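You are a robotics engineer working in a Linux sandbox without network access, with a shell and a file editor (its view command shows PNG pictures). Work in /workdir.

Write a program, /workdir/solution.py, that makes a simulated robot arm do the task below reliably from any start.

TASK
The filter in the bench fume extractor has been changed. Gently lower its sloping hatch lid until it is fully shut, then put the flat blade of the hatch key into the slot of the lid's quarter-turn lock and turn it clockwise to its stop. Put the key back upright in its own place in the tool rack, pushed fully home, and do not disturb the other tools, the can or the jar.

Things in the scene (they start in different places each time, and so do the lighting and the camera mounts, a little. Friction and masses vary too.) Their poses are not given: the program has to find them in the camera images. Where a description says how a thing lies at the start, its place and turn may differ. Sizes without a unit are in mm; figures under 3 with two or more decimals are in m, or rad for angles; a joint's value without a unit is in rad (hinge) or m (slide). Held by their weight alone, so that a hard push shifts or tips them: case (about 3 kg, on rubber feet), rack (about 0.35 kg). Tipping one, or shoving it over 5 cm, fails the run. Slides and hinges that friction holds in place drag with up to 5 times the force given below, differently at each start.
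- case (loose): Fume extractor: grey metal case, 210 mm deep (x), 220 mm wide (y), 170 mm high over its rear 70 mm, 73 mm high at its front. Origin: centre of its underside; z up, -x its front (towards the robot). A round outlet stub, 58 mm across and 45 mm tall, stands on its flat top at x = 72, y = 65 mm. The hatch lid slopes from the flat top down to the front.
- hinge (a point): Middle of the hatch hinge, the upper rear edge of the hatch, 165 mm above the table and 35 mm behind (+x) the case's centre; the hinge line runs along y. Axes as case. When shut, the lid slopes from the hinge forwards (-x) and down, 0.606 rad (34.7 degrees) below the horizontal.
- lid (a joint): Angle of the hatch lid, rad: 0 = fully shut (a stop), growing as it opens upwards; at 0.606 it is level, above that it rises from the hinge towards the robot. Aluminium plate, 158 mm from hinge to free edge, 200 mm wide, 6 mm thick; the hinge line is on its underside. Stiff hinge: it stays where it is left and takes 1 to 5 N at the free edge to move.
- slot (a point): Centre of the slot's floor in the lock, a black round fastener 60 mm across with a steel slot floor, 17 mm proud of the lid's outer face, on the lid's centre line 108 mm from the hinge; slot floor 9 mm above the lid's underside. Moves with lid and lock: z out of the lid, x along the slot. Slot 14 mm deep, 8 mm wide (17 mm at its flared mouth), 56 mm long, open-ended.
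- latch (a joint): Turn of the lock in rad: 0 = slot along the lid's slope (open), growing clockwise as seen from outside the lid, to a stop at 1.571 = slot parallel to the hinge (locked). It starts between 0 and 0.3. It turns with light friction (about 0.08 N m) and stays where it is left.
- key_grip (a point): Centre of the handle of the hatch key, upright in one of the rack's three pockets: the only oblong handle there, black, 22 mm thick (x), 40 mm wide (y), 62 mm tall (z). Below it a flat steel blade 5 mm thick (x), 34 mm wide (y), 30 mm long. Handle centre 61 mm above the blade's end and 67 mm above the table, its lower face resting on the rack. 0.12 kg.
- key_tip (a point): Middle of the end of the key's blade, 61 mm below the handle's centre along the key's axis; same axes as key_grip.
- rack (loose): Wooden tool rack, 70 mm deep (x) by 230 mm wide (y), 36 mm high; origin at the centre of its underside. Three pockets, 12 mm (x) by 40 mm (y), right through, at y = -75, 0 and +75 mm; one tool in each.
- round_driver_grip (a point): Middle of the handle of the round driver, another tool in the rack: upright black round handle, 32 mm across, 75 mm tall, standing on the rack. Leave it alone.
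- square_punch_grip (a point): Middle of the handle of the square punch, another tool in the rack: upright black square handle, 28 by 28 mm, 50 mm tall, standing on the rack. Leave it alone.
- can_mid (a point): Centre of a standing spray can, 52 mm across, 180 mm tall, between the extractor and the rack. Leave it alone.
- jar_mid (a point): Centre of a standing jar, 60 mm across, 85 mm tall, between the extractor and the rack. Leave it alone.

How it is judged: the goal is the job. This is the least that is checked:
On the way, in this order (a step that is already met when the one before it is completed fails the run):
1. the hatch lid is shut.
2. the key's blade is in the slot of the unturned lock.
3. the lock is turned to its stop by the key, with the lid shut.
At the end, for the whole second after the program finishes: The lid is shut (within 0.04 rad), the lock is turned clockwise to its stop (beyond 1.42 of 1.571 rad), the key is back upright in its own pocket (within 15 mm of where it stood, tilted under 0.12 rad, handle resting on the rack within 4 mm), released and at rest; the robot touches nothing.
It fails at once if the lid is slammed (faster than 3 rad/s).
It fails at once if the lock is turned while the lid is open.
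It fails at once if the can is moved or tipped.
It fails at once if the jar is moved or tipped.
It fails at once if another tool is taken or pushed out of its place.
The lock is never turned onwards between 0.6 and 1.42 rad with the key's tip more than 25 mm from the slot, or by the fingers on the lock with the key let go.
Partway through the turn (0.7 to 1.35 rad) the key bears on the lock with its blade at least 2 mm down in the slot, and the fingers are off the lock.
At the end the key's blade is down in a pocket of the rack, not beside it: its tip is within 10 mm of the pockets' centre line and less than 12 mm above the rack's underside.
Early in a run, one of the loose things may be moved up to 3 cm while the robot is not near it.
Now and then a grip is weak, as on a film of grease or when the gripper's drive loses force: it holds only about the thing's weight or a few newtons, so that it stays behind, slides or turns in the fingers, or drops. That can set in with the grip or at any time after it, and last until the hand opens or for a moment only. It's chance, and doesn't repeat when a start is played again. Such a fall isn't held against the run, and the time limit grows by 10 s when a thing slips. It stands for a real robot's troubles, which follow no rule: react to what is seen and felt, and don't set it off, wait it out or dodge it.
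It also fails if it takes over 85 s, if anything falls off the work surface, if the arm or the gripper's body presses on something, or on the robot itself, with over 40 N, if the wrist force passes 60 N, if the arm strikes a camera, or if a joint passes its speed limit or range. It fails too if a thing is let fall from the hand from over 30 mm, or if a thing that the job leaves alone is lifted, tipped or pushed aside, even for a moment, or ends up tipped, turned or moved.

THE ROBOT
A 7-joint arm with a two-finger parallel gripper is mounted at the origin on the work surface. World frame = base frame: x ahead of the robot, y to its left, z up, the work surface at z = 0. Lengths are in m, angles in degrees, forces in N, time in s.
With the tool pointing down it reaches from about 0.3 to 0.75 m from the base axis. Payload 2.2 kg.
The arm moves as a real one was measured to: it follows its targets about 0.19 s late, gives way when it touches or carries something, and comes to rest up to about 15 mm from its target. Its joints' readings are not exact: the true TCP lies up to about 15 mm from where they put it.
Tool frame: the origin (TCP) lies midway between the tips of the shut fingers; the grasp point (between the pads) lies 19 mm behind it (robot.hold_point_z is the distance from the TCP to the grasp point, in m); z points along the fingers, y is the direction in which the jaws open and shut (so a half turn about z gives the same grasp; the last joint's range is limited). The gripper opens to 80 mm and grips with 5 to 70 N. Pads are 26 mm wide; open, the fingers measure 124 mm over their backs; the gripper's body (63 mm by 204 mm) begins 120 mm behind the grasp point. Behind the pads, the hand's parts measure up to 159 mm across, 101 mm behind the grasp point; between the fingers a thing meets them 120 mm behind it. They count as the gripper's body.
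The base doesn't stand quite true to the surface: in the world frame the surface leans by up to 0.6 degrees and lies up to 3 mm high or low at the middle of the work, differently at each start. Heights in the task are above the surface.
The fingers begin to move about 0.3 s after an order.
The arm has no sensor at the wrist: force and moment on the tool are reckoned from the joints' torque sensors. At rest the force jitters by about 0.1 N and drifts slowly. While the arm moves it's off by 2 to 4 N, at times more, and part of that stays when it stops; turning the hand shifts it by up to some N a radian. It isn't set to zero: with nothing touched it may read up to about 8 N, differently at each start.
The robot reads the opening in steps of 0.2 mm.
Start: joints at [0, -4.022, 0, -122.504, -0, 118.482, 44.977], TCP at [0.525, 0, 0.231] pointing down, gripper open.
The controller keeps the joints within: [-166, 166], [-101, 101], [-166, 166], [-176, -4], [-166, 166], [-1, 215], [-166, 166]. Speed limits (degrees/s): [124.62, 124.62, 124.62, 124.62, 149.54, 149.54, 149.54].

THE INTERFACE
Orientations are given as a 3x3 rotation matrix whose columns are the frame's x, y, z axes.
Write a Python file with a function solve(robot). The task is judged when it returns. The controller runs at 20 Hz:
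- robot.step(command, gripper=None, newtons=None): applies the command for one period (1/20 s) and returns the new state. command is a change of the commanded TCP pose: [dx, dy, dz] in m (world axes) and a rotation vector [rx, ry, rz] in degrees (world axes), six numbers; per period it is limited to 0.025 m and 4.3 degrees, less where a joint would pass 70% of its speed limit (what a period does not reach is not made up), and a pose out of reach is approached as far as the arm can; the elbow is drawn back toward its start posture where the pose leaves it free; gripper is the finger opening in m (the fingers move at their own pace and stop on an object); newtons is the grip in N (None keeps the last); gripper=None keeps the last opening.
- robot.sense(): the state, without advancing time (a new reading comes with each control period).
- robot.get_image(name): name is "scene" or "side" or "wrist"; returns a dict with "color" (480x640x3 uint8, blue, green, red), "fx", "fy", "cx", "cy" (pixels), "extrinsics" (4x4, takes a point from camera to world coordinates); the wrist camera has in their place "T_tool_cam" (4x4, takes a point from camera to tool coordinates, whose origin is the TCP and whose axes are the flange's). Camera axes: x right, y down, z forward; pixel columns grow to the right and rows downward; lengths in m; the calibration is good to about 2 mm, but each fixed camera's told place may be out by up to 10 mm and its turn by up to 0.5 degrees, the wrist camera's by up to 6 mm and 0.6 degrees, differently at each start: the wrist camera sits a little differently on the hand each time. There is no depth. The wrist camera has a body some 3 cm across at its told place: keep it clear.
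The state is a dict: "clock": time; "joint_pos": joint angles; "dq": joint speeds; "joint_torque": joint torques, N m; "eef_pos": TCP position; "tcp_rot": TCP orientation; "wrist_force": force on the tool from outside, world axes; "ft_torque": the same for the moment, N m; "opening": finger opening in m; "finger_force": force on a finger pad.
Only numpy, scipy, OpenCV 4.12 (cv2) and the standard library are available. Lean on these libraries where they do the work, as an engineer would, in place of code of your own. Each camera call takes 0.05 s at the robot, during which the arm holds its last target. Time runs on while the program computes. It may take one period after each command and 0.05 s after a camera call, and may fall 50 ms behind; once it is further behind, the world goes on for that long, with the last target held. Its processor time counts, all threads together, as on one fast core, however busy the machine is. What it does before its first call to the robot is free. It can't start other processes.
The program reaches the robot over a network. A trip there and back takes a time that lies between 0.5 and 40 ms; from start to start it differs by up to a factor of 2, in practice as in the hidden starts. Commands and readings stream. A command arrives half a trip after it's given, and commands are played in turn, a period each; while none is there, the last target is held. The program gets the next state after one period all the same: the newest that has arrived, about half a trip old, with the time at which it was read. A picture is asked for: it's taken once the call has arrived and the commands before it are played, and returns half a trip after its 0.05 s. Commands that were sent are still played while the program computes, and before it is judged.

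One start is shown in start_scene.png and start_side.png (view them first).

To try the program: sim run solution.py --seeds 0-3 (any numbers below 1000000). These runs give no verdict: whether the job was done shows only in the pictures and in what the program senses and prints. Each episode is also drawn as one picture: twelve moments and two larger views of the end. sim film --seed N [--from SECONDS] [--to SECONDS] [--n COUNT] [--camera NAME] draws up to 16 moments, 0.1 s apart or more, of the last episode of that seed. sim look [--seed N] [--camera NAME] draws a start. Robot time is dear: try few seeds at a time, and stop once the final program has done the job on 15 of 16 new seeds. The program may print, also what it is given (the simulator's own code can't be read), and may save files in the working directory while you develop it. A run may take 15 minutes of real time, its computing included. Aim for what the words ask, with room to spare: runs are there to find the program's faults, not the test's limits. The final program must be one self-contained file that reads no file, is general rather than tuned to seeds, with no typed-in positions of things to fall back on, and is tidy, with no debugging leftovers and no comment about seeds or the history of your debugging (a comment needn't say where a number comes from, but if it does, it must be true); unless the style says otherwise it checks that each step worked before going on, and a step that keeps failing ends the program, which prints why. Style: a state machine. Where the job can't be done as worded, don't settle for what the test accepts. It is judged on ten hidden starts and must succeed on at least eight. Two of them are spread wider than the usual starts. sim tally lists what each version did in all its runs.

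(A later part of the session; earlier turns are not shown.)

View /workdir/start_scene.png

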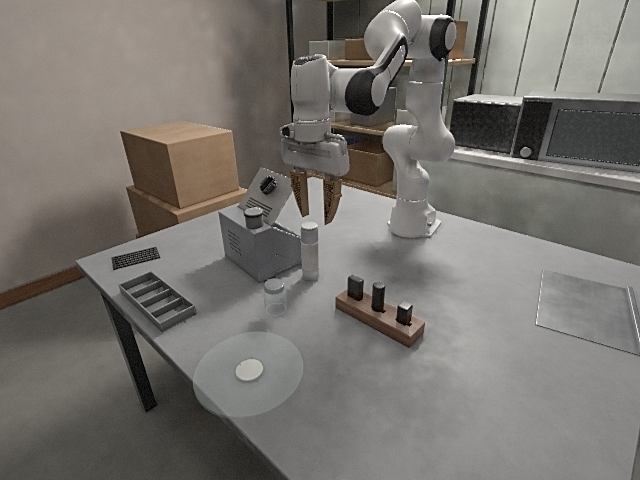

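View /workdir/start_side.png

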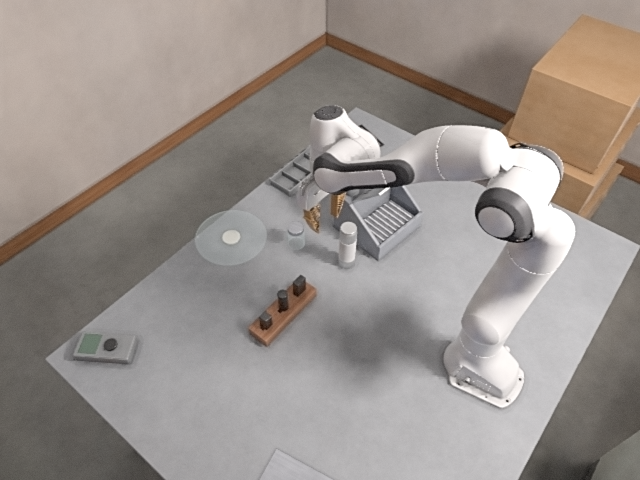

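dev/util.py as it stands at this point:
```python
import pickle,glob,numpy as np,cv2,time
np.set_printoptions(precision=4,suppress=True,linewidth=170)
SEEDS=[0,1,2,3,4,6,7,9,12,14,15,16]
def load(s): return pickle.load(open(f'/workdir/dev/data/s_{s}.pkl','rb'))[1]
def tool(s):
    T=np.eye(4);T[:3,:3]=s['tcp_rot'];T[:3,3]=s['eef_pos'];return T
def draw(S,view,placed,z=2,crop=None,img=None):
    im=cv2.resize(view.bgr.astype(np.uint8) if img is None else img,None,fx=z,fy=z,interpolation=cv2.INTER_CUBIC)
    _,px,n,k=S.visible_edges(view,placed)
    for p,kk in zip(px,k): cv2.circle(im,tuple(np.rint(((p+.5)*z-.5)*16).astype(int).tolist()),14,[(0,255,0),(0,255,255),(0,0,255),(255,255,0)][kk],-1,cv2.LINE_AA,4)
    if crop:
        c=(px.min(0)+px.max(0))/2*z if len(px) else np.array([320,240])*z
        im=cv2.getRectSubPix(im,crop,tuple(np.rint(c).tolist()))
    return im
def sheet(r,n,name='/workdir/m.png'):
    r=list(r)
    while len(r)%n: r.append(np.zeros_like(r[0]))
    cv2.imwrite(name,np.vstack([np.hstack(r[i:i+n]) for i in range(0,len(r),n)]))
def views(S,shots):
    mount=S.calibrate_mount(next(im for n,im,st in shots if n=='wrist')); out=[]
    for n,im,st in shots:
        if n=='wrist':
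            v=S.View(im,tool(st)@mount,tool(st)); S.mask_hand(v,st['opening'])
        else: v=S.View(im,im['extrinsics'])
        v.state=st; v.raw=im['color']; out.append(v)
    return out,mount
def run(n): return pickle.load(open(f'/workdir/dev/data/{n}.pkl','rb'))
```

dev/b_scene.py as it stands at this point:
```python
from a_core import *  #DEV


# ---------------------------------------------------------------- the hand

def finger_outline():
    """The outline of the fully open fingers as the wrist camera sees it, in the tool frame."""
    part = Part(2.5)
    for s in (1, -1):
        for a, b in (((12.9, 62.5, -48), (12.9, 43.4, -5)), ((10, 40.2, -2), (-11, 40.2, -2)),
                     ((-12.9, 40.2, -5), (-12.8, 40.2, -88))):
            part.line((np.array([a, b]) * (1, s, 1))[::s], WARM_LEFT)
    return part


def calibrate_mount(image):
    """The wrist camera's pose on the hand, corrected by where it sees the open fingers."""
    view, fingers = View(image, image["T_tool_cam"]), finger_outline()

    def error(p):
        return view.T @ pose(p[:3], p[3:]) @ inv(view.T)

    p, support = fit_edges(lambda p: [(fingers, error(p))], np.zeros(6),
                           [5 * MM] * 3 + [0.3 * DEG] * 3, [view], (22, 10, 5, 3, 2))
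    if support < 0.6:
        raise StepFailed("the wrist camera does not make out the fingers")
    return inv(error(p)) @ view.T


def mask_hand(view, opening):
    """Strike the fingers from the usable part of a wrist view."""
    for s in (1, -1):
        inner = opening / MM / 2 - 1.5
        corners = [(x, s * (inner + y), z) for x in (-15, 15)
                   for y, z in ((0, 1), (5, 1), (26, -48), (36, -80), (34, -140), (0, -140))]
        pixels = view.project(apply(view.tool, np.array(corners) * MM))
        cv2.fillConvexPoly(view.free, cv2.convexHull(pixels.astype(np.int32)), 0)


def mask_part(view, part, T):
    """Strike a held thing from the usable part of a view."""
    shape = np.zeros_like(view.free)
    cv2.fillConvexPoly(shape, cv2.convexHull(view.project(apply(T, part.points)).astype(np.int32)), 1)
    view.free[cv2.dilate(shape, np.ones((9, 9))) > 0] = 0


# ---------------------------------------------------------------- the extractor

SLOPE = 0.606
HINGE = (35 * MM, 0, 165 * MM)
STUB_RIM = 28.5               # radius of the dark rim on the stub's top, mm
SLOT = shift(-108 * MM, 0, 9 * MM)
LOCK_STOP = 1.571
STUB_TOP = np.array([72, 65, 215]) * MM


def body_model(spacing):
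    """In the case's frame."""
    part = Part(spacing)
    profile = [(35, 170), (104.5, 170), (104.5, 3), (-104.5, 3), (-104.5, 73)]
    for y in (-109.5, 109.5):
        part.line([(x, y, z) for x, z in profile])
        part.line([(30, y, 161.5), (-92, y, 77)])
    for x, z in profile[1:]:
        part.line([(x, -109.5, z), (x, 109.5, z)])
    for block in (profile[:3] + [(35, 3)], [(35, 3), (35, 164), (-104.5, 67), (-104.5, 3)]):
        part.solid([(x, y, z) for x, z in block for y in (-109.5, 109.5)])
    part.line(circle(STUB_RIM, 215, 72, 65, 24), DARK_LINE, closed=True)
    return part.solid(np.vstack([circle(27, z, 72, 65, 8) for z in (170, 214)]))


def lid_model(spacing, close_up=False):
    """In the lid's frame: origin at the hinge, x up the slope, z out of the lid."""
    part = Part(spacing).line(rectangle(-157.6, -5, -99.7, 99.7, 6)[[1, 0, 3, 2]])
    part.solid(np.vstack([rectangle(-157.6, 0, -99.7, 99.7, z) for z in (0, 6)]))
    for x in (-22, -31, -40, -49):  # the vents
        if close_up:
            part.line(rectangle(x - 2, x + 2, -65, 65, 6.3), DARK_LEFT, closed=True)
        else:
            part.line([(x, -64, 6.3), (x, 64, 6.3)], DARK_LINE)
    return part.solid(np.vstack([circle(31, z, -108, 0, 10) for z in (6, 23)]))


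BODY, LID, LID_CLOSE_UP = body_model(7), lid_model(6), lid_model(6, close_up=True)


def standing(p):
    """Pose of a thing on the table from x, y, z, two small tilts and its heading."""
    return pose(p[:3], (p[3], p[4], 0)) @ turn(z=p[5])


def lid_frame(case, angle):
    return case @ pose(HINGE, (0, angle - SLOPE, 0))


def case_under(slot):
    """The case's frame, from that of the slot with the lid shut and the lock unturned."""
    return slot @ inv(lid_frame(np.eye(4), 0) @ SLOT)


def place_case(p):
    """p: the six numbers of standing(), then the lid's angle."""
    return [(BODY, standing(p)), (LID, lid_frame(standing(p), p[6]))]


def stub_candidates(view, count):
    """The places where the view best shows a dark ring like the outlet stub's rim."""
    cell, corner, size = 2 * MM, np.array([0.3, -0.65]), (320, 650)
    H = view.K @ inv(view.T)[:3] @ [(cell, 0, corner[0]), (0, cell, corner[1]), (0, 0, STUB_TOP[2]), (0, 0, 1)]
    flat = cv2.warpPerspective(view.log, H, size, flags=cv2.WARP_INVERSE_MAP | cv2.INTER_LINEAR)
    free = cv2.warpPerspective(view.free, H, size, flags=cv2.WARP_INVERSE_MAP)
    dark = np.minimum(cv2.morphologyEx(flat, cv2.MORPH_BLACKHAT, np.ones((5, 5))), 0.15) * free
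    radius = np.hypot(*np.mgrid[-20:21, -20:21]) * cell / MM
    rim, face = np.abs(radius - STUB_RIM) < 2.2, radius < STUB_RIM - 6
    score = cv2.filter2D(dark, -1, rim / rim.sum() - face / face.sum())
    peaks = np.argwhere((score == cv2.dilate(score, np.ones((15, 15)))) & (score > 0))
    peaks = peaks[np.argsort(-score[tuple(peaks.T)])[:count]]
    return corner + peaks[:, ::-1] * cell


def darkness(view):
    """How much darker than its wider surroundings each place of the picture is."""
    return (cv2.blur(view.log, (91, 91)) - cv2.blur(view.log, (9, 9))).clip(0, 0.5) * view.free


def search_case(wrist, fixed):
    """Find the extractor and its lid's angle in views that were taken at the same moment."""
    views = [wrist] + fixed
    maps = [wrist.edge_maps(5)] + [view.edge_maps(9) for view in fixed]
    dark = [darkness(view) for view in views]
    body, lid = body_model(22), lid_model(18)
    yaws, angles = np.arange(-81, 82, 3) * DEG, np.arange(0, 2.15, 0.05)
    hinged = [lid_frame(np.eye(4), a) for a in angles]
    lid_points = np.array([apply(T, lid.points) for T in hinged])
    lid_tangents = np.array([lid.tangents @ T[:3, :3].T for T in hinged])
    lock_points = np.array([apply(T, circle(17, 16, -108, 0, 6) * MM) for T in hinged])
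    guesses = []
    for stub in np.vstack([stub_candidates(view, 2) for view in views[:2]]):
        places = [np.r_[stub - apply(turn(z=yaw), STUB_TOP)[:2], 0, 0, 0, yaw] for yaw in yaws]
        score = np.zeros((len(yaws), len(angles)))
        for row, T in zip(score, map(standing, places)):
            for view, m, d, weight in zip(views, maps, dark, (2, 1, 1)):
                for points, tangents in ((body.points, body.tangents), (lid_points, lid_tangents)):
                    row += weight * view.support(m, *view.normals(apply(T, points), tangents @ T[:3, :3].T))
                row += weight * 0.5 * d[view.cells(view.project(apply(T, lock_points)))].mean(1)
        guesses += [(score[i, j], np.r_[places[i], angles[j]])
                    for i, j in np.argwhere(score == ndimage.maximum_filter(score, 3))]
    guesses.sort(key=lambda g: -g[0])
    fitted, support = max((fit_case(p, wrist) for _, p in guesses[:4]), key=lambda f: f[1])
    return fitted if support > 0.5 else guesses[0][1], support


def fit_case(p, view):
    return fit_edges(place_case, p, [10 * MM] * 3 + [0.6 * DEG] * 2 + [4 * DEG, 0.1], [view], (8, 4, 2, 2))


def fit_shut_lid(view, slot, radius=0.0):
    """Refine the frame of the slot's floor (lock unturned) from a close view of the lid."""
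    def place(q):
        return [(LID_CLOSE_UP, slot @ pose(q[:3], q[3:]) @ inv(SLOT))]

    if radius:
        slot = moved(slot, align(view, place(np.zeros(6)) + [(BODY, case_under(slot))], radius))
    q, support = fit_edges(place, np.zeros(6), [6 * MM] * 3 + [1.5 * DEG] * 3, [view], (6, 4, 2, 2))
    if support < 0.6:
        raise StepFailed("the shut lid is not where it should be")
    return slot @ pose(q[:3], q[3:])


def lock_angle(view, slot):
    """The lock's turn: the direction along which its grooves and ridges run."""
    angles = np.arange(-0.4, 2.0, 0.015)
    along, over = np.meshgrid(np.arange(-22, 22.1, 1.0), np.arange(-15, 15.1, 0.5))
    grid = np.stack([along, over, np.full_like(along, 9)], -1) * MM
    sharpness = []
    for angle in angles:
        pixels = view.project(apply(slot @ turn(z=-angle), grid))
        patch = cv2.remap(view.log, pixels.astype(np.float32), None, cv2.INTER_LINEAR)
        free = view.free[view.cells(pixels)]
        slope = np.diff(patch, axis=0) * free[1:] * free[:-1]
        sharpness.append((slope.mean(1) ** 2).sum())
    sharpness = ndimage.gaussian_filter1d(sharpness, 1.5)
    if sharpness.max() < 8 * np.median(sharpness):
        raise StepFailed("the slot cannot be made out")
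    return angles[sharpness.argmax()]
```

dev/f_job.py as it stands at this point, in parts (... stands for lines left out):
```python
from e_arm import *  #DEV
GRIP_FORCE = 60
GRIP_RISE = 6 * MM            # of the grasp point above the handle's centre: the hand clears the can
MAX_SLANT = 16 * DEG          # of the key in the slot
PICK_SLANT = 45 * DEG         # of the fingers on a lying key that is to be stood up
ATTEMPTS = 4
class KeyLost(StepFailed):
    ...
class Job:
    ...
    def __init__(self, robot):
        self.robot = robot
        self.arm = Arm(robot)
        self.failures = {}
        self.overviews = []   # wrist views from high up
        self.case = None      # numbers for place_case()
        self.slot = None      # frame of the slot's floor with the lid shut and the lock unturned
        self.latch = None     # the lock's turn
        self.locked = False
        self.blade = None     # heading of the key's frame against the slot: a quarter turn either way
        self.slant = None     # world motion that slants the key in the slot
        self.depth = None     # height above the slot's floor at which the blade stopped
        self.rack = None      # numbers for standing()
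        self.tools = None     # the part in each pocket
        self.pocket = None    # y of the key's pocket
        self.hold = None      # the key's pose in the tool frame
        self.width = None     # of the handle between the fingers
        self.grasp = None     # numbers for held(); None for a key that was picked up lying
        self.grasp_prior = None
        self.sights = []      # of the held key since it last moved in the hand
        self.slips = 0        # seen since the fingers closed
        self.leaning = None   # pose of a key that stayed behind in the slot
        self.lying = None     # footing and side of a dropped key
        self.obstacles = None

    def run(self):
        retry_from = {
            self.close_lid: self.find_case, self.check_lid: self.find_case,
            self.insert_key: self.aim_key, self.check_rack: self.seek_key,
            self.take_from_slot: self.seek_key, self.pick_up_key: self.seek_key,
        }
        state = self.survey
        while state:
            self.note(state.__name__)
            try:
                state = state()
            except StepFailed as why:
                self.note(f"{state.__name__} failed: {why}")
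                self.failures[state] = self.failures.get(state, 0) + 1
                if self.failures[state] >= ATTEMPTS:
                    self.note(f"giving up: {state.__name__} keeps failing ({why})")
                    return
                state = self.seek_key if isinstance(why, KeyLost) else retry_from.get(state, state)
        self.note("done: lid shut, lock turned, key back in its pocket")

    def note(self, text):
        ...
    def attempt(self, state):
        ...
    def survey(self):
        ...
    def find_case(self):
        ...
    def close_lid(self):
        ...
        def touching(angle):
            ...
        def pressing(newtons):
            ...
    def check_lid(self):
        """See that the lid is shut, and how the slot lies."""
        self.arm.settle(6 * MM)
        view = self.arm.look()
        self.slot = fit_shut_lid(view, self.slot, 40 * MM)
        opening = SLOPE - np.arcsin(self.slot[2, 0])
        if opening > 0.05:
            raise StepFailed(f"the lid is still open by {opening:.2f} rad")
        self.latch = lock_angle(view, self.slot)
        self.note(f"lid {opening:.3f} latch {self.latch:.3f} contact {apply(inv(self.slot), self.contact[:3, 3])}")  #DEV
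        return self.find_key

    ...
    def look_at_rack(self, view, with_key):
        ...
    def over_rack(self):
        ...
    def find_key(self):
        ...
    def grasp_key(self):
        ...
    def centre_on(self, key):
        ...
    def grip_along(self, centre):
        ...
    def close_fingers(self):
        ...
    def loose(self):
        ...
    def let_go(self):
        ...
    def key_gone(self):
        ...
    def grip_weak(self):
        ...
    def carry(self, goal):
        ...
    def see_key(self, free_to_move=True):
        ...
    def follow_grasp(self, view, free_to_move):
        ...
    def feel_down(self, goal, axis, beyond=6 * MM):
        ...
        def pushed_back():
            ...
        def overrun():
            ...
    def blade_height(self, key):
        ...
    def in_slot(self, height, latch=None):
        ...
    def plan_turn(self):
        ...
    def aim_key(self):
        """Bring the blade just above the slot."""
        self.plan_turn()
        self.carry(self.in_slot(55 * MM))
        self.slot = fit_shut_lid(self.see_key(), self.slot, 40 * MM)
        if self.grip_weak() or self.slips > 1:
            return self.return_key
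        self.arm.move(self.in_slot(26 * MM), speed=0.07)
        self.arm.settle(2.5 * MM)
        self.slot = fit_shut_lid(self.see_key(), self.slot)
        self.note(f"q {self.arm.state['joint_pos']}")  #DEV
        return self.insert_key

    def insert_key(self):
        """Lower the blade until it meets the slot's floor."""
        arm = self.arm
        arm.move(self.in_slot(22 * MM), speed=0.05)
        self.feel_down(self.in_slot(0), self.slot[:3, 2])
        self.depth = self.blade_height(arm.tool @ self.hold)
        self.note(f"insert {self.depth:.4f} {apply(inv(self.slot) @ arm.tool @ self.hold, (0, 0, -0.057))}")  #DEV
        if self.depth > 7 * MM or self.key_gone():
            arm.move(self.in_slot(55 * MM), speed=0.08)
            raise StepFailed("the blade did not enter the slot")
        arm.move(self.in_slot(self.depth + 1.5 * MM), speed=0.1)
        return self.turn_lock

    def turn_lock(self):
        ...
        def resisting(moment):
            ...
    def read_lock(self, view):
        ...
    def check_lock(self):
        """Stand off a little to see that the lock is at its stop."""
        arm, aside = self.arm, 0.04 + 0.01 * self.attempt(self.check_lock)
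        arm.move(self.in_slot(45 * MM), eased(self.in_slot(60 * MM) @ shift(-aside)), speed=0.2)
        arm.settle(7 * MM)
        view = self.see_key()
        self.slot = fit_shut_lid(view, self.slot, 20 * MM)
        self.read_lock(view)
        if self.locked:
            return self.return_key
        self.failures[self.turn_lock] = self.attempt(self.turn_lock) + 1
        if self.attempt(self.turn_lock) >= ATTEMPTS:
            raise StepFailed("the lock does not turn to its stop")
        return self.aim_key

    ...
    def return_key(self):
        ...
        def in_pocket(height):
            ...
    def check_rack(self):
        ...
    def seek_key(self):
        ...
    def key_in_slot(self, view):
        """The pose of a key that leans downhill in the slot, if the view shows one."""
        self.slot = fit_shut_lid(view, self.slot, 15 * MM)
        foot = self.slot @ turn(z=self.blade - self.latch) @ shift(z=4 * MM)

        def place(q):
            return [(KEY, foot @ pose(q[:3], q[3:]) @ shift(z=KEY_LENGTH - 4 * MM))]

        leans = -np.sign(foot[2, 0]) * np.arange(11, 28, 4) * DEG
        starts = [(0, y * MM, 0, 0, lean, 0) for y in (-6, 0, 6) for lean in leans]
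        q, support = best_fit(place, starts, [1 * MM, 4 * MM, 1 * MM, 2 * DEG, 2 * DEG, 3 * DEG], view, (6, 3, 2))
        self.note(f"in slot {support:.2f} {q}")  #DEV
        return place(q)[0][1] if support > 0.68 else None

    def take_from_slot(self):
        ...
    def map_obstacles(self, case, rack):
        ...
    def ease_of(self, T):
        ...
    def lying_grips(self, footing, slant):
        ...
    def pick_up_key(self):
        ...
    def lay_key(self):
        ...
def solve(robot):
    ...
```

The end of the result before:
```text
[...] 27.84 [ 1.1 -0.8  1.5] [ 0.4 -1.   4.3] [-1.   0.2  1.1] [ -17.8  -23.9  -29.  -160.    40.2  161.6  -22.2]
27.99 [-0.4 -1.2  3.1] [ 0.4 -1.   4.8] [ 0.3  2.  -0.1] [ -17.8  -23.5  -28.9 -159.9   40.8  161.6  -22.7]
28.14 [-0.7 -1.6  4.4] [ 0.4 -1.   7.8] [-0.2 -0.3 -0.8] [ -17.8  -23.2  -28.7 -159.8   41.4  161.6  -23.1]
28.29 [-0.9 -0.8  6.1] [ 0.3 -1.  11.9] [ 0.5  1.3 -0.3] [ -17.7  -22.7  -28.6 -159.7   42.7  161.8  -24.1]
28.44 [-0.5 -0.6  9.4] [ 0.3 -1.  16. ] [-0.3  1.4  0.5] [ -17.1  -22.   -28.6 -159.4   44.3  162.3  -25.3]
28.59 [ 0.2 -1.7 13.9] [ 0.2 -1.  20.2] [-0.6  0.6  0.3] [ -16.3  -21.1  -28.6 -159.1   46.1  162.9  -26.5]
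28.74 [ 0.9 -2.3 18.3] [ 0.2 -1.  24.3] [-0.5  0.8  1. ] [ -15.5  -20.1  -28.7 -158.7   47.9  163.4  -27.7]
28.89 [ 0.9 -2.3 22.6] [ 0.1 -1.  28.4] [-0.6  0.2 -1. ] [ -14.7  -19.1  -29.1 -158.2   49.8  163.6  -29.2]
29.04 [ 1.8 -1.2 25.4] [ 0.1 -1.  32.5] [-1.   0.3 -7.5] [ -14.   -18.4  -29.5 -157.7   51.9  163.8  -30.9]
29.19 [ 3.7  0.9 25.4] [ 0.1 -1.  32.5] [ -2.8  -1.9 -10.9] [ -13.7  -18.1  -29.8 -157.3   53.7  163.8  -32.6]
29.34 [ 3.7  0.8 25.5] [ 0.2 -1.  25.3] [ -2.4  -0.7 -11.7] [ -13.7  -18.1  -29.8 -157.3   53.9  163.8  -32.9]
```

```bash
cd /workdir/dev; cat > t19.py <<'E'
import f_job as S,sys,pickle,os
from f_job import *
from util import *
rng=np.random.default_rng(0)
def new(view,slot,radius=0.0):
    def place(q):
        T=slot@pose(q[:3],q[3:])
        return [(LID_CLOSE_UP,T@inv(SLOT)),(BODY,case_under(T))]
    if radius: slot=moved(slot,align(view,place(np.zeros(6)),radius))
    starts=[np.r_[x*MM,y*MM,0,0,0,0] for x,y in ((0,0),(4,4),(4,-4),(-4,4),(-4,-4))][:5 if radius else 1]
    q,sup=best_fit(place,starts,[6*MM]*3+[1.5*DEG]*3,view,(6,4,2,2))
    return slot@pose(q[:3],q[3:]),sup
r=[]
for name in 'n_101 n_22 g_2 g_14 g_23 f_20 f_21 e_16 d_12 d_6 d_9 d_15 c_1 c_3 c_7'.split():
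    log,shots,ex=run(name)
    V,mount=views(S,shots)
    fc=[v for v in V if v.state['tag']=='find_case']
    p,_=search_case([v for v in fc if v.tool is not None][-1],[fc[-1]])
    cl=[v for v in V if v.state['tag']=='check_lid'][0]
    slot=fit_shut_lid(cl,lid_frame(standing(p),0)@SLOT,0.04)
    sn,sup0=new(cl,lid_frame(standing(p),0)@SLOT,0.04)
    A=[v for v in V if v.state['tag']=='aim_key' and v.state['opening']>0.015 and v.state['opening']<0.023]
    for v in A:
        for part,T in whole_key(v.tool@held((0,-0.013,0))): mask_part(v,part,T)
    out=[]
    for k in range(10):
        s0=moved(slot,rng.normal(0,0.003 if k<6 else 0.012,3)*(k>0)*(1,1,.4))
        t=time.process_time()
        s1,_=new(A[0],s0,0.04); t=time.process_time()-t; s2,sup=new(A[1],s1)
        out.append(np.r_[apply(inv(slot),s2[:3,3])/MM,sup])
    out=np.array(out); m=np.median(out,0)
    print(name,'cl',(difference(sn,slot)/np.r_[[MM]*3,[DEG]*3]).round(1),round(sup0,2),'aim',m.round(2),'t %.2f'%t,[o.round(2).tolist() for o in out if norm(o[:3]-m[:3])>0.7])
    if name in('n_101','g_14','c_3','d_12'):
        r+=[draw(S,A[1],[(LID_CLOSE_UP,s2@inv(SLOT)),(BODY,case_under(s2))],2,(900,700))]
sheet(r,2)
E
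python3 t19.py
```

View /workdir/m.png

```text
n_101 cl [-0.1 -0.3  0.4  0.1  0.4  0.2] 0.92 aim [-0.75  3.19  0.69  0.8 ] t 0.21 []
n_22 cl [-0.2  0.   0.3  0.1  0.4 -0. ] 0.91 aim [ 2.73  0.92 -0.68  0.91] t 0.25 []
g_2 cl [-0.   0.1  0.  -0.  -0.  -0. ] 0.93 aim [-4.52  1.35 -1.52  0.75] t 0.23 [[-0.19, 0.66, -0.92, 0.86], [-0.18, 0.74, -0.93, 0.86]]
g_14 cl [ 1.5 -0.6 -1.7 -1.7  1.  -0.3] 0.91 aim [-0.29 -1.21 -2.54  0.87] t 0.38 [[-0.75, 1.93, -16.04, 0.74]]
g_23 cl [ 0.2 -0.1 -0.1 -0.1 -1.   0.1] 0.94 aim [1.05 1.3  0.8  0.75] t 0.23 [[7.02, 1.82, 1.74, 0.78]]
f_20 cl [  5.4   5.5 -10.6   0.2  -2.1  -0.3] 0.77 aim [ 2.09  0.14 -0.3   0.88] t 0.23 []
f_21 cl [-0.4  0.2  0.8  0.3  0.4  0. ] 0.95 aim [-0.53  2.    1.95  0.85] t 0.22 []
e_16 cl [-0.1  0.   0.2  0.1  0.1  0. ] 0.85 aim [2.5  1.97 0.05 0.91] t 0.34 []
d_12 cl [-0.  -0.2  0.  -0.3 -0.7  0.1] 0.94 aim [ 1.77 -0.18 -1.13  0.85] t 0.22 []
d_6 cl [-0.1 -0.1  0.2 -0.   0.3  0. ] 0.95 aim [-0.24  2.34 -0.16  0.88] t 0.20 []
d_9 cl [-0.1  0.   0.2  0.1  0.2  0. ] 0.92 aim [ 1.92  3.04 -0.58  0.87] t 0.26 []
d_15 cl [ 0.4 -0.  -0.3 -1.2 -1.  -0.2] 0.89 aim [4.65 0.7  1.14 0.71] t 0.24 [[6.79, 0.71, 1.72, 0.72], [2.51, 2.88, -8.68, 0.7], [1.91, 0.04, 0.58, 0.68], [6.79, 0.73, 1.74, 0.72], [6.79, 0.73, 1.73, 0.73], [6.79, 0.72, 1.71, 0.73], [1.9, 0.02, 0.55, 0.69], [1.9, 0.07, 0.55, 0.69], [1.9, 0.07, 0.56, 0.69], [6.79, 0.7, 1.72, 0.73]]
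c_1 cl [-0.1 -0.1  0.3 -0.2  0.2 -0. ] 0.92 aim [2.21 3.55 0.12 0.88] t 0.26 []
c_3 cl [-0.1 -0.2  0.4  0.2  0.2  0.1] 0.92 aim [ 1.89  0.88 -0.89  0.94] t 0.29 []
c_7 cl [-0.3  0.2  0.6  0.5  0.2  0.1] 0.96 aim [ 1.42  0.75 -0.14  0.76] t 0.22 []
```

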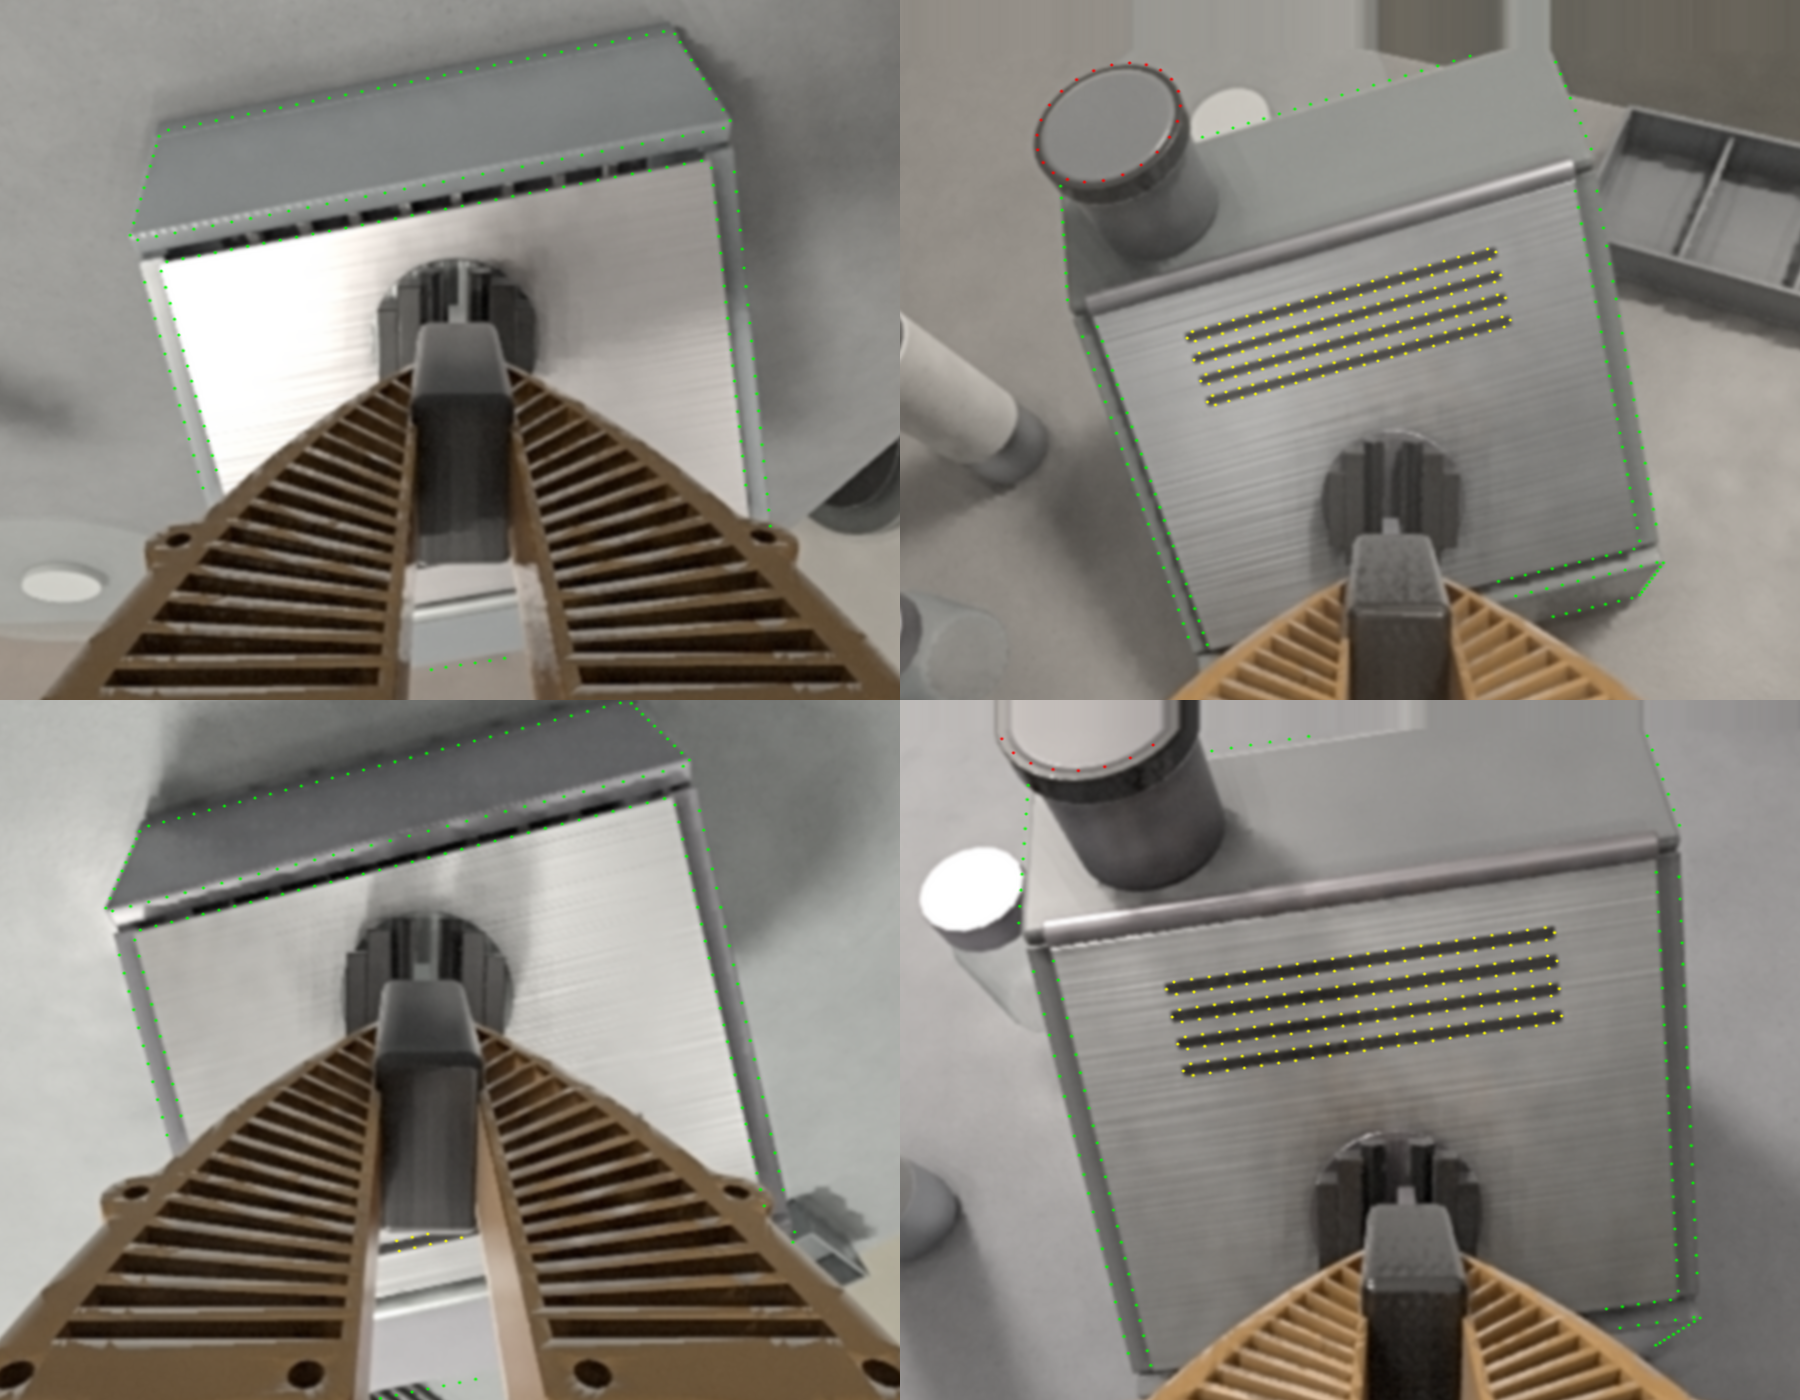

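```bash
cd /workdir/dev; cat > t20.py <<'E'
import f_job as S,sys,pickle,os
from f_job import *
from util import *
if not os.path.exists('data/aims.pk'):
  D=[]
  for name in 'n_101 n_22 g_2 g_14 g_23 f_20 f_21 e_16 d_12 d_6 d_9 d_15 c_1 c_3 c_7 c_4'.split():
    log,shots,ex=run(name)
    V,mount=views(S,shots)
    fc=[v for v in V if v.state['tag']=='find_case']
    p,_=search_case([v for v in fc if v.tool is not None][-1],[fc[-1]])
    cl=[v for v in V if v.state['tag']=='check_lid'][0]
    slot=fit_shut_lid(cl,lid_frame(standing(p),0)@SLOT,0.04)
    A=[v for v in V if v.state['tag']=='aim_key' and 0.015<v.state['opening']<0.023][:2]+[v for v in V if v.state['tag']=='check_lock' and 0.015<v.state['opening']<0.023][:1]
    for v in A:
        for part,T in whole_key(v.tool@held((0,-0.013,0))): mask_part(v,part,T)
    D.append((name,lid_frame(standing(p),0)@SLOT,slot,cl,A))
  pickle.dump(D,open('data/aims.pk','wb'))
D=pickle.load(open('data/aims.pk','rb'))
if __name__=='__main__':
  xs=np.arange(-104,-88,0.5); tot=np.zeros(len(xs))
  for name,_,slot,cl,A in D:
    case=case_under(slot); row=[]
    for x in xs:
        P=Part(7).line([(x,-95,73),(x,95,73)]); pl=[(P,case),(LID_CLOSE_UP.as_screen(),slot@inv(SLOT))]
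        i,px,n,k=visible_edges(cl,pl)
        if len(i)<5: row.append(0); continue
        o,s=cl.find_edges(px,n,k,2); row.append(np.mean(s*(abs(o)<0.4)))
    tot+=row
  print(dict(zip(xs.tolist(),tot.round(1).tolist())))
E
python3 t20.py
```

```text
{-104.0: 0.6, -103.5: 1.2, -103.0: 2.8, -102.5: 4.1, -102.0: 4.9, -101.5: 2.6, -101.0: 1.0, -100.5: 1.2, -100.0: 2.3, -99.5: 3.9, -99.0: 0.6, -98.5: 0.0, -98.0: 0.2, -97.5: 7.7, -97.0: 11.8, -96.5: 0.1, -96.0: 0.0, -95.5: 0.0, -95.0: 0.0, -94.5: 0.0, -94.0: 0.0, -93.5: 0.0, -93.0: 0.0, -92.5: 0.0, -92.0: 0.0, -91.5: 0.0, -91.0: 0.0, -90.5: 0.0, -90.0: 0.0, -89.5: 0.0, -89.0: 0.0, -88.5: 0.0}
```

```bash
cd /workdir/dev; cat > t21.py <<'E'
from t20 import *
rng=np.random.default_rng(0)
RIM=Part(7).line([(-97.2,95,73),(-97.2,-95,73)])
def new(view,slot,radius=0.0):
    def place(q):
        T=slot@pose(q[:3],q[3:]); c=case_under(T)
        return [(LID_CLOSE_UP,T@inv(SLOT)),(BODY,c),(RIM,c)]
    starts=[np.zeros(3)]
    if radius:
        found=align(view,place(np.zeros(6)),radius)@slot[:3,:3]
        ray=(slot[:3,3]-view.eye)@slot[:3,:3]; ray/=norm(ray)
        starts+=[np.array(d)*MM for d in ((3,3,0),(3,-3,0),(-3,3,0),(-3,-3,0))]+[found+d*MM*ray for d in (0,-8,8)]
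    fits=[fit_edges(place,np.r_[s,0,0,0],[4*MM]*3+[1*DEG]*3,[view],(5,3,2,2) if radius else (3,2,2)) for s in starts]
    q,sup=max(fits,key=lambda f:f[1]-0.005*min(norm(f[0][:3])/MM,12))
    return slot@pose(q[:3],q[3:]),sup
for name,rough,slot,cl,A in D:
    sn,sup0=new(cl,rough,0.04)
    out=[]
    for k in range(10):
        s0=moved(sn,rng.normal(0,0.002 if k<6 else 0.014,3)*(k>0)*(1,1,.3))
        t=time.process_time()
        s1,sup1=new(A[0],s0,0.04); t=time.process_time()-t; s2,sup=new(A[1],s1)
        out.append(np.r_[apply(inv(slot),s2[:3,3])/MM,sup])
    out=np.array(out); m=np.median(out,0)
    s3,sup3=new(A[-1],s2,0.02)
    print(name,'cl',(difference(sn,slot)/np.r_[[MM]*3,[DEG]*3]).round(1),round(sup0,2),'aim',m.round(2),'ck',(apply(inv(slot),s3[:3,3])/MM).round(1),round(sup3,2),'t %.2f'%t,[(k,o.round(2).tolist()) for k,o in enumerate(out) if norm(o[:3]-m[:3])>0.7])
E
python3 t21.py
```

```text
n_101 cl [-0.1 -0.2  0.4  0.2  0.4  0.2] 0.92 aim [-0.94  3.59  0.48  0.99] ck [-2.3  1.   2.3] 0.88 t 0.29 []
n_22 cl [-0.1 -0.   0.3  0.2  0.2  0. ] 0.93 aim [ 2.74  0.86 -0.73  0.91] ck [3.8 2.1 1.8] 0.84 t 0.36 []
g_2 cl [ 0.   0.1 -0.  -0.  -0.  -0.1] 0.94 aim [-0.48  1.62 -0.57  0.78] ck [0.9 1.6 0.5] 0.86 t 0.29 [(2, [0.14, 3.18, -6.93, 0.82]), (9, [0.14, 3.18, -6.93, 0.82])]
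g_14 cl [ 1.7 -0.5 -2.  -1.4  0.9 -0.2] 0.88 aim [-0.29 -1.26 -2.64  0.85] ck [ 2.7 -0.8 -2.6] 0.78 t 0.34 []
g_23 cl [-0.1  0.1  0.3 -0.1  0.2 -0.1] 0.92 aim [1.46 1.55 0.9  0.77] ck [-0.3 -0.4  3.2] 0.84 t 0.29 [(0, [1.84, -0.49, -5.45, 0.77]), (8, [1.83, -0.39, -5.56, 0.77])]
f_20 cl [-0.1 -0.   0.3  0.2  0.1  0.1] 0.97 aim [ 2.04  0.31 -0.68  0.88] ck [5.4 1.7 1.6] 0.9 t 0.33 []
f_21 cl [-0.4  0.2  0.9  0.3  0.3  0. ] 0.95 aim [-0.81  2.28  1.2   0.8 ] ck [-1.  -0.1  3.8] 0.86 t 0.31 [(8, [-0.61, 4.1, -4.54, 0.78])]
e_16 cl [-0.1  0.   0.2  0.2 -0.   0. ] 0.87 aim [ 2.49  1.8  -0.35  0.89] ck [5.4 3.4 2. ] 0.86 t 0.32 [(9, [2.73, -1.76, -10.3, 0.75])]
d_12 cl [-0.1  0.2  0.4 -0.1  0.2 -0.1] 0.94 aim [ 1.61 -0.28 -1.04  0.87] ck [ 2.3 -1.4 -3.4] 0.81 t 0.27 []
d_6 cl [-0.  -0.1  0.1  0.   0.2  0. ] 0.95 aim [-0.55  1.96  0.8   0.83] ck [-1.5  0.9  2.4] 0.91 t 0.29 [(0, [-0.35, 2.0, -0.19, 0.78]), (1, [-0.69, 0.14, 4.82, 0.84]), (3, [-0.36, 2.01, -0.19, 0.78]), (4, [-0.36, 2.04, -0.19, 0.78]), (9, [-0.35, 1.99, -0.19, 0.78])]
d_9 cl [-0.1  0.   0.2  0.1  0.1  0. ] 0.92 aim [ 1.93  2.94 -0.61  0.87] ck [4.5 3.8 1.6] 0.89 t 0.32 []
d_15 cl [-0.2  0.2  0.5  0.2  0.4 -0. ] 0.94 aim [1.23 0.05 0.43 0.73] ck [-0.6 -1.8  1.2] 0.78 t 0.27 []
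c_1 cl [-0.1 -0.   0.1 -0.1  0.1 -0. ] 0.91 aim [2.21 3.49 0.04 0.88] ck [3.1 5.4 2.8] 0.92 t 0.31 []
c_3 cl [-0.2 -0.1  0.5  0.1  0.1  0.1] 0.92 aim [ 1.89  0.82 -0.91  0.93] ck [3.1 1.2 0.1] 0.8 t 0.31 []
c_7 cl [-0.2  0.2  0.5  0.3  0.1  0.1] 0.93 aim [ 1.29  1.6  -0.31  0.73] ck [0.4 0.2 1.6] 0.8 t 0.28 [(4, [5.2, 1.46, 0.06, 0.67]), (5, [5.22, 1.51, 0.06, 0.67]), (6, [5.39, 1.44, 0.0, 0.65])]
c_4 cl [-0.1 -0.   0.2  0.2  0.3  0.1] 0.95 aim [-0.3  -0.59  0.68  0.86] ck [ 2.5 -5.5 23.3] 0.54 t 0.32 [(9, [-1.53, -11.05, 31.39, 0.59])]
```

```bash
cd /workdir/dev; python3 - <<'E'
def sub(f,*pairs):
    s=open(f).read()
    for a,b in pairs:
        assert a in s,(f,a)
        s=s.replace(a,b)
    open(f,'w').write(s)
s=open('b_scene.py').read()
old=s[s.index("def fit_shut_lid"):s.index("def lock_angle")]
sub('b_scene.py',(old,'''def find_shut_lid(view, slot):
    """The frame of the slot's floor (lock unturned) from a close, clear view and a rough guess."""
    def place(q):
        return [(LID_CLOSE_UP, slot @ pose(q[:3], q[3:]) @ inv(SLOT))]

    slot = moved(slot, align(view, place(np.zeros(6)) + [(BODY, case_under(slot))], 40 * MM))
    q, support = fit_edges(place, np.zeros(6), [6 * MM] * 3 + [1.5 * DEG] * 3, [view], (6, 4, 2, 2))
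    if support < 0.6:
        raise StepFailed("the shut lid is not where it should be")
    return slot @ pose(q[:3], q[3:])


def refit_shut_lid(view, slot, search=True):
    """Refine the slot's frame from a view in which the hand may hide the vents.

    The lid's outline alone is easily mistaken for the case's edges beside it, so those are
    fitted too, and a fit must be clearly better to win if it moves the case, above all upwards.
    """
    def place(q):
        T = displaced(slot, q)
        return [(LID_CLOSE_UP, T @ inv(SLOT)), (BODY, case_under(T)), (RIM, case_under(T))]

    def merit(fit):
        offset, support = fit[0][:3] / MM, fit[1]
        return support - 0.005 * min(norm(offset[:2]), 12) - 0.03 * max(abs(offset[2]) - 2, 0)

    starts = [np.zeros(3)]
    if search:
        found, ray = align(view, place(np.zeros(6)), 40 * MM), slot[:3, 3] - view.eye
        starts += [found - ray * found[2] / ray[2], *(centred(7, 7, 0) * MM)]
    sigma, reaches = [4 * MM, 4 * MM, 2 * MM] + [1 * DEG] * 3, (5, 3, 2, 2) if search else (3, 2, 2)
    q, support = max((fit_edges(place, np.r_[start, 0, 0, 0], sigma, [view], reaches) for start in starts),
                     key=merit)
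    refit_shut_lid.last = support  #DEV
    if support < 0.55:
        raise StepFailed("the shut lid is not where it was")
    return displaced(slot, q)


'''),
("lid_model(6, close_up=True)\n","lid_model(6, close_up=True)\nRIM = Part(7).line([(-97.2, 95, 73), (-97.2, -95, 73)])  # the case's edge at the gap before the shut lid\n"))
sub('f_job.py',
("self.slot = fit_shut_lid(view, self.slot, 40 * MM)\n","self.slot = self.shut = find_shut_lid(view, self.slot)\n"),
("fit_shut_lid(self.see_key(), self.slot, 40 * MM)","refit_shut_lid(self.see_key(), self.shut)"),
("fit_shut_lid(self.see_key(), self.slot)","refit_shut_lid(self.see_key(), self.slot, search=False)\n        self.note(f'slot {apply(inv(self.shut), self.slot[:3, 3]) / MM} {refit_shut_lid.last:.2f}')  #DEV"),
("fit_shut_lid(view, self.slot, 20 * MM)","refit_shut_lid(view, self.shut)"),
("fit_shut_lid(view, self.slot, 15 * MM)","refit_shut_lid(view, self.shut)"),
("        self.latch = None ","        self.shut = None      # the same, as first measured with nothing in the way\n        self.latch = None "),
("self.insert_key: self.aim_key,","self.insert_key: self.check_lock,"),
('''        """Lower the blade until it meets the slot's floor."""
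        arm = self.arm
''','''        """Lower the blade until it meets the slot's floor; after two misses, a little to one side."""
        arm = self.arm
        grope = 3 * MM * (0, 0, 1, -1)[self.attempt(self.insert_key)]
        self.slot = moved(self.slot, grope * (self.slot @ turn(z=-self.latch))[:3, 1])
'''),
('''"""Stand off a little to see that the lock is at its stop."""''','''"""Stand off a little to see how the slot lies: at its stop, or to be aimed at again."""'''),
)
E
cat > t21.py <<'E'
from t20 import *
rng=np.random.default_rng(0)
for name,rough,slot,cl,A in D:
    out=[]
    for k in range(10):
        s0=moved(slot,rng.normal(0,0.0015,3)*(k>0)+(k>=6)*rng.uniform(-.022,.022,3)*(1,1,0))
        t=time.process_time()
        try:
            s1=refit_shut_lid(A[0],s0); t=time.process_time()-t; s2=refit_shut_lid(A[1],s1,False)
        except StepFailed: print('fail',k); continue
        out.append(np.r_[apply(inv(slot),s2[:3,3])/MM,refit_shut_lid.last])
    out=np.array(out); m=np.median(out,0)
    try: s3=refit_shut_lid(A[-1],slot)
    except StepFailed: pass
    print(name,'aim',m.round(2),'ck',(apply(inv(slot),s3[:3,3])/MM).round(1),round(refit_shut_lid.last,2),'t %.2f'%t,[(k,o.round(2).tolist()) for k,o in enumerate(out) if norm(o[:3]-m[:3])>1.2])
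E
python3 t21.py
```

```text
n_101 aim [-0.94  3.69  0.49  0.98] ck [-2.4  1.2  1.5] 0.86 t 0.27 []
n_22 aim [ 2.73  0.92 -0.78  0.91] ck [3.7 2.1 1.4] 0.85 t 0.27 []
g_2 aim [-0.49  1.5  -0.37  0.79] ck [1.  1.7 0.6] 0.85 t 0.22 []
g_14 aim [-0.3  -1.18 -2.65  0.84] ck [ 2.3 -1.1 -2. ] 0.77 t 0.31 []
g_23 aim [1.46 1.47 0.71 0.76] ck [-0.2 -0.2  2.8] 0.83 t 0.26 [(6, [-2.41, 1.46, 0.6, 0.74]), (7, [1.83, -0.45, -5.56, 0.77])]
f_20 aim [ 2.04  0.34 -0.7   0.88] ck [5.5 1.5 0. ] 0.85 t 0.28 []
f_21 aim [-0.82  2.33  1.12  0.8 ] ck [-1.  -0.1  3.4] 0.86 t 0.31 []
e_16 aim [ 2.49  1.84 -0.37  0.89] ck [5.4 3.4 1.6] 0.87 t 0.29 []
d_12 aim [ 1.61 -0.32 -1.    0.87] ck [ 2.3 -2.  -1.4] 0.84 t 0.27 []
d_6 aim [-0.35  2.05 -0.14  0.77] ck [-1.5  0.9  2.2] 0.9 t 0.27 []
d_9 aim [ 1.92  2.97 -0.68  0.86] ck [ 4.7  3.4 -0.4] 0.82 t 0.29 []
d_15 aim [1.26 0.14 0.39 0.73] ck [-0.6 -1.9  1.7] 0.78 t 0.25 []
c_1 aim [ 2.2   3.51 -0.    0.88] ck [3.2 5.3 1.9] 0.89 t 0.30 []
c_3 aim [ 1.89  0.86 -0.99  0.93] ck [3.  1.4 0.2] 0.8 t 0.33 []
c_7 aim [ 1.29  1.69 -0.34  0.73] ck [0.4 0.3 1.4] 0.8 t 0.27 [(2, [5.14, 1.55, 0.05, 0.67]), (4, [5.14, 1.56, 0.12, 0.67])]
c_4 aim [-0.28 -0.42  0.63  0.87] ck [-0.   1.   1.2] 0.84 t 0.27 []
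```

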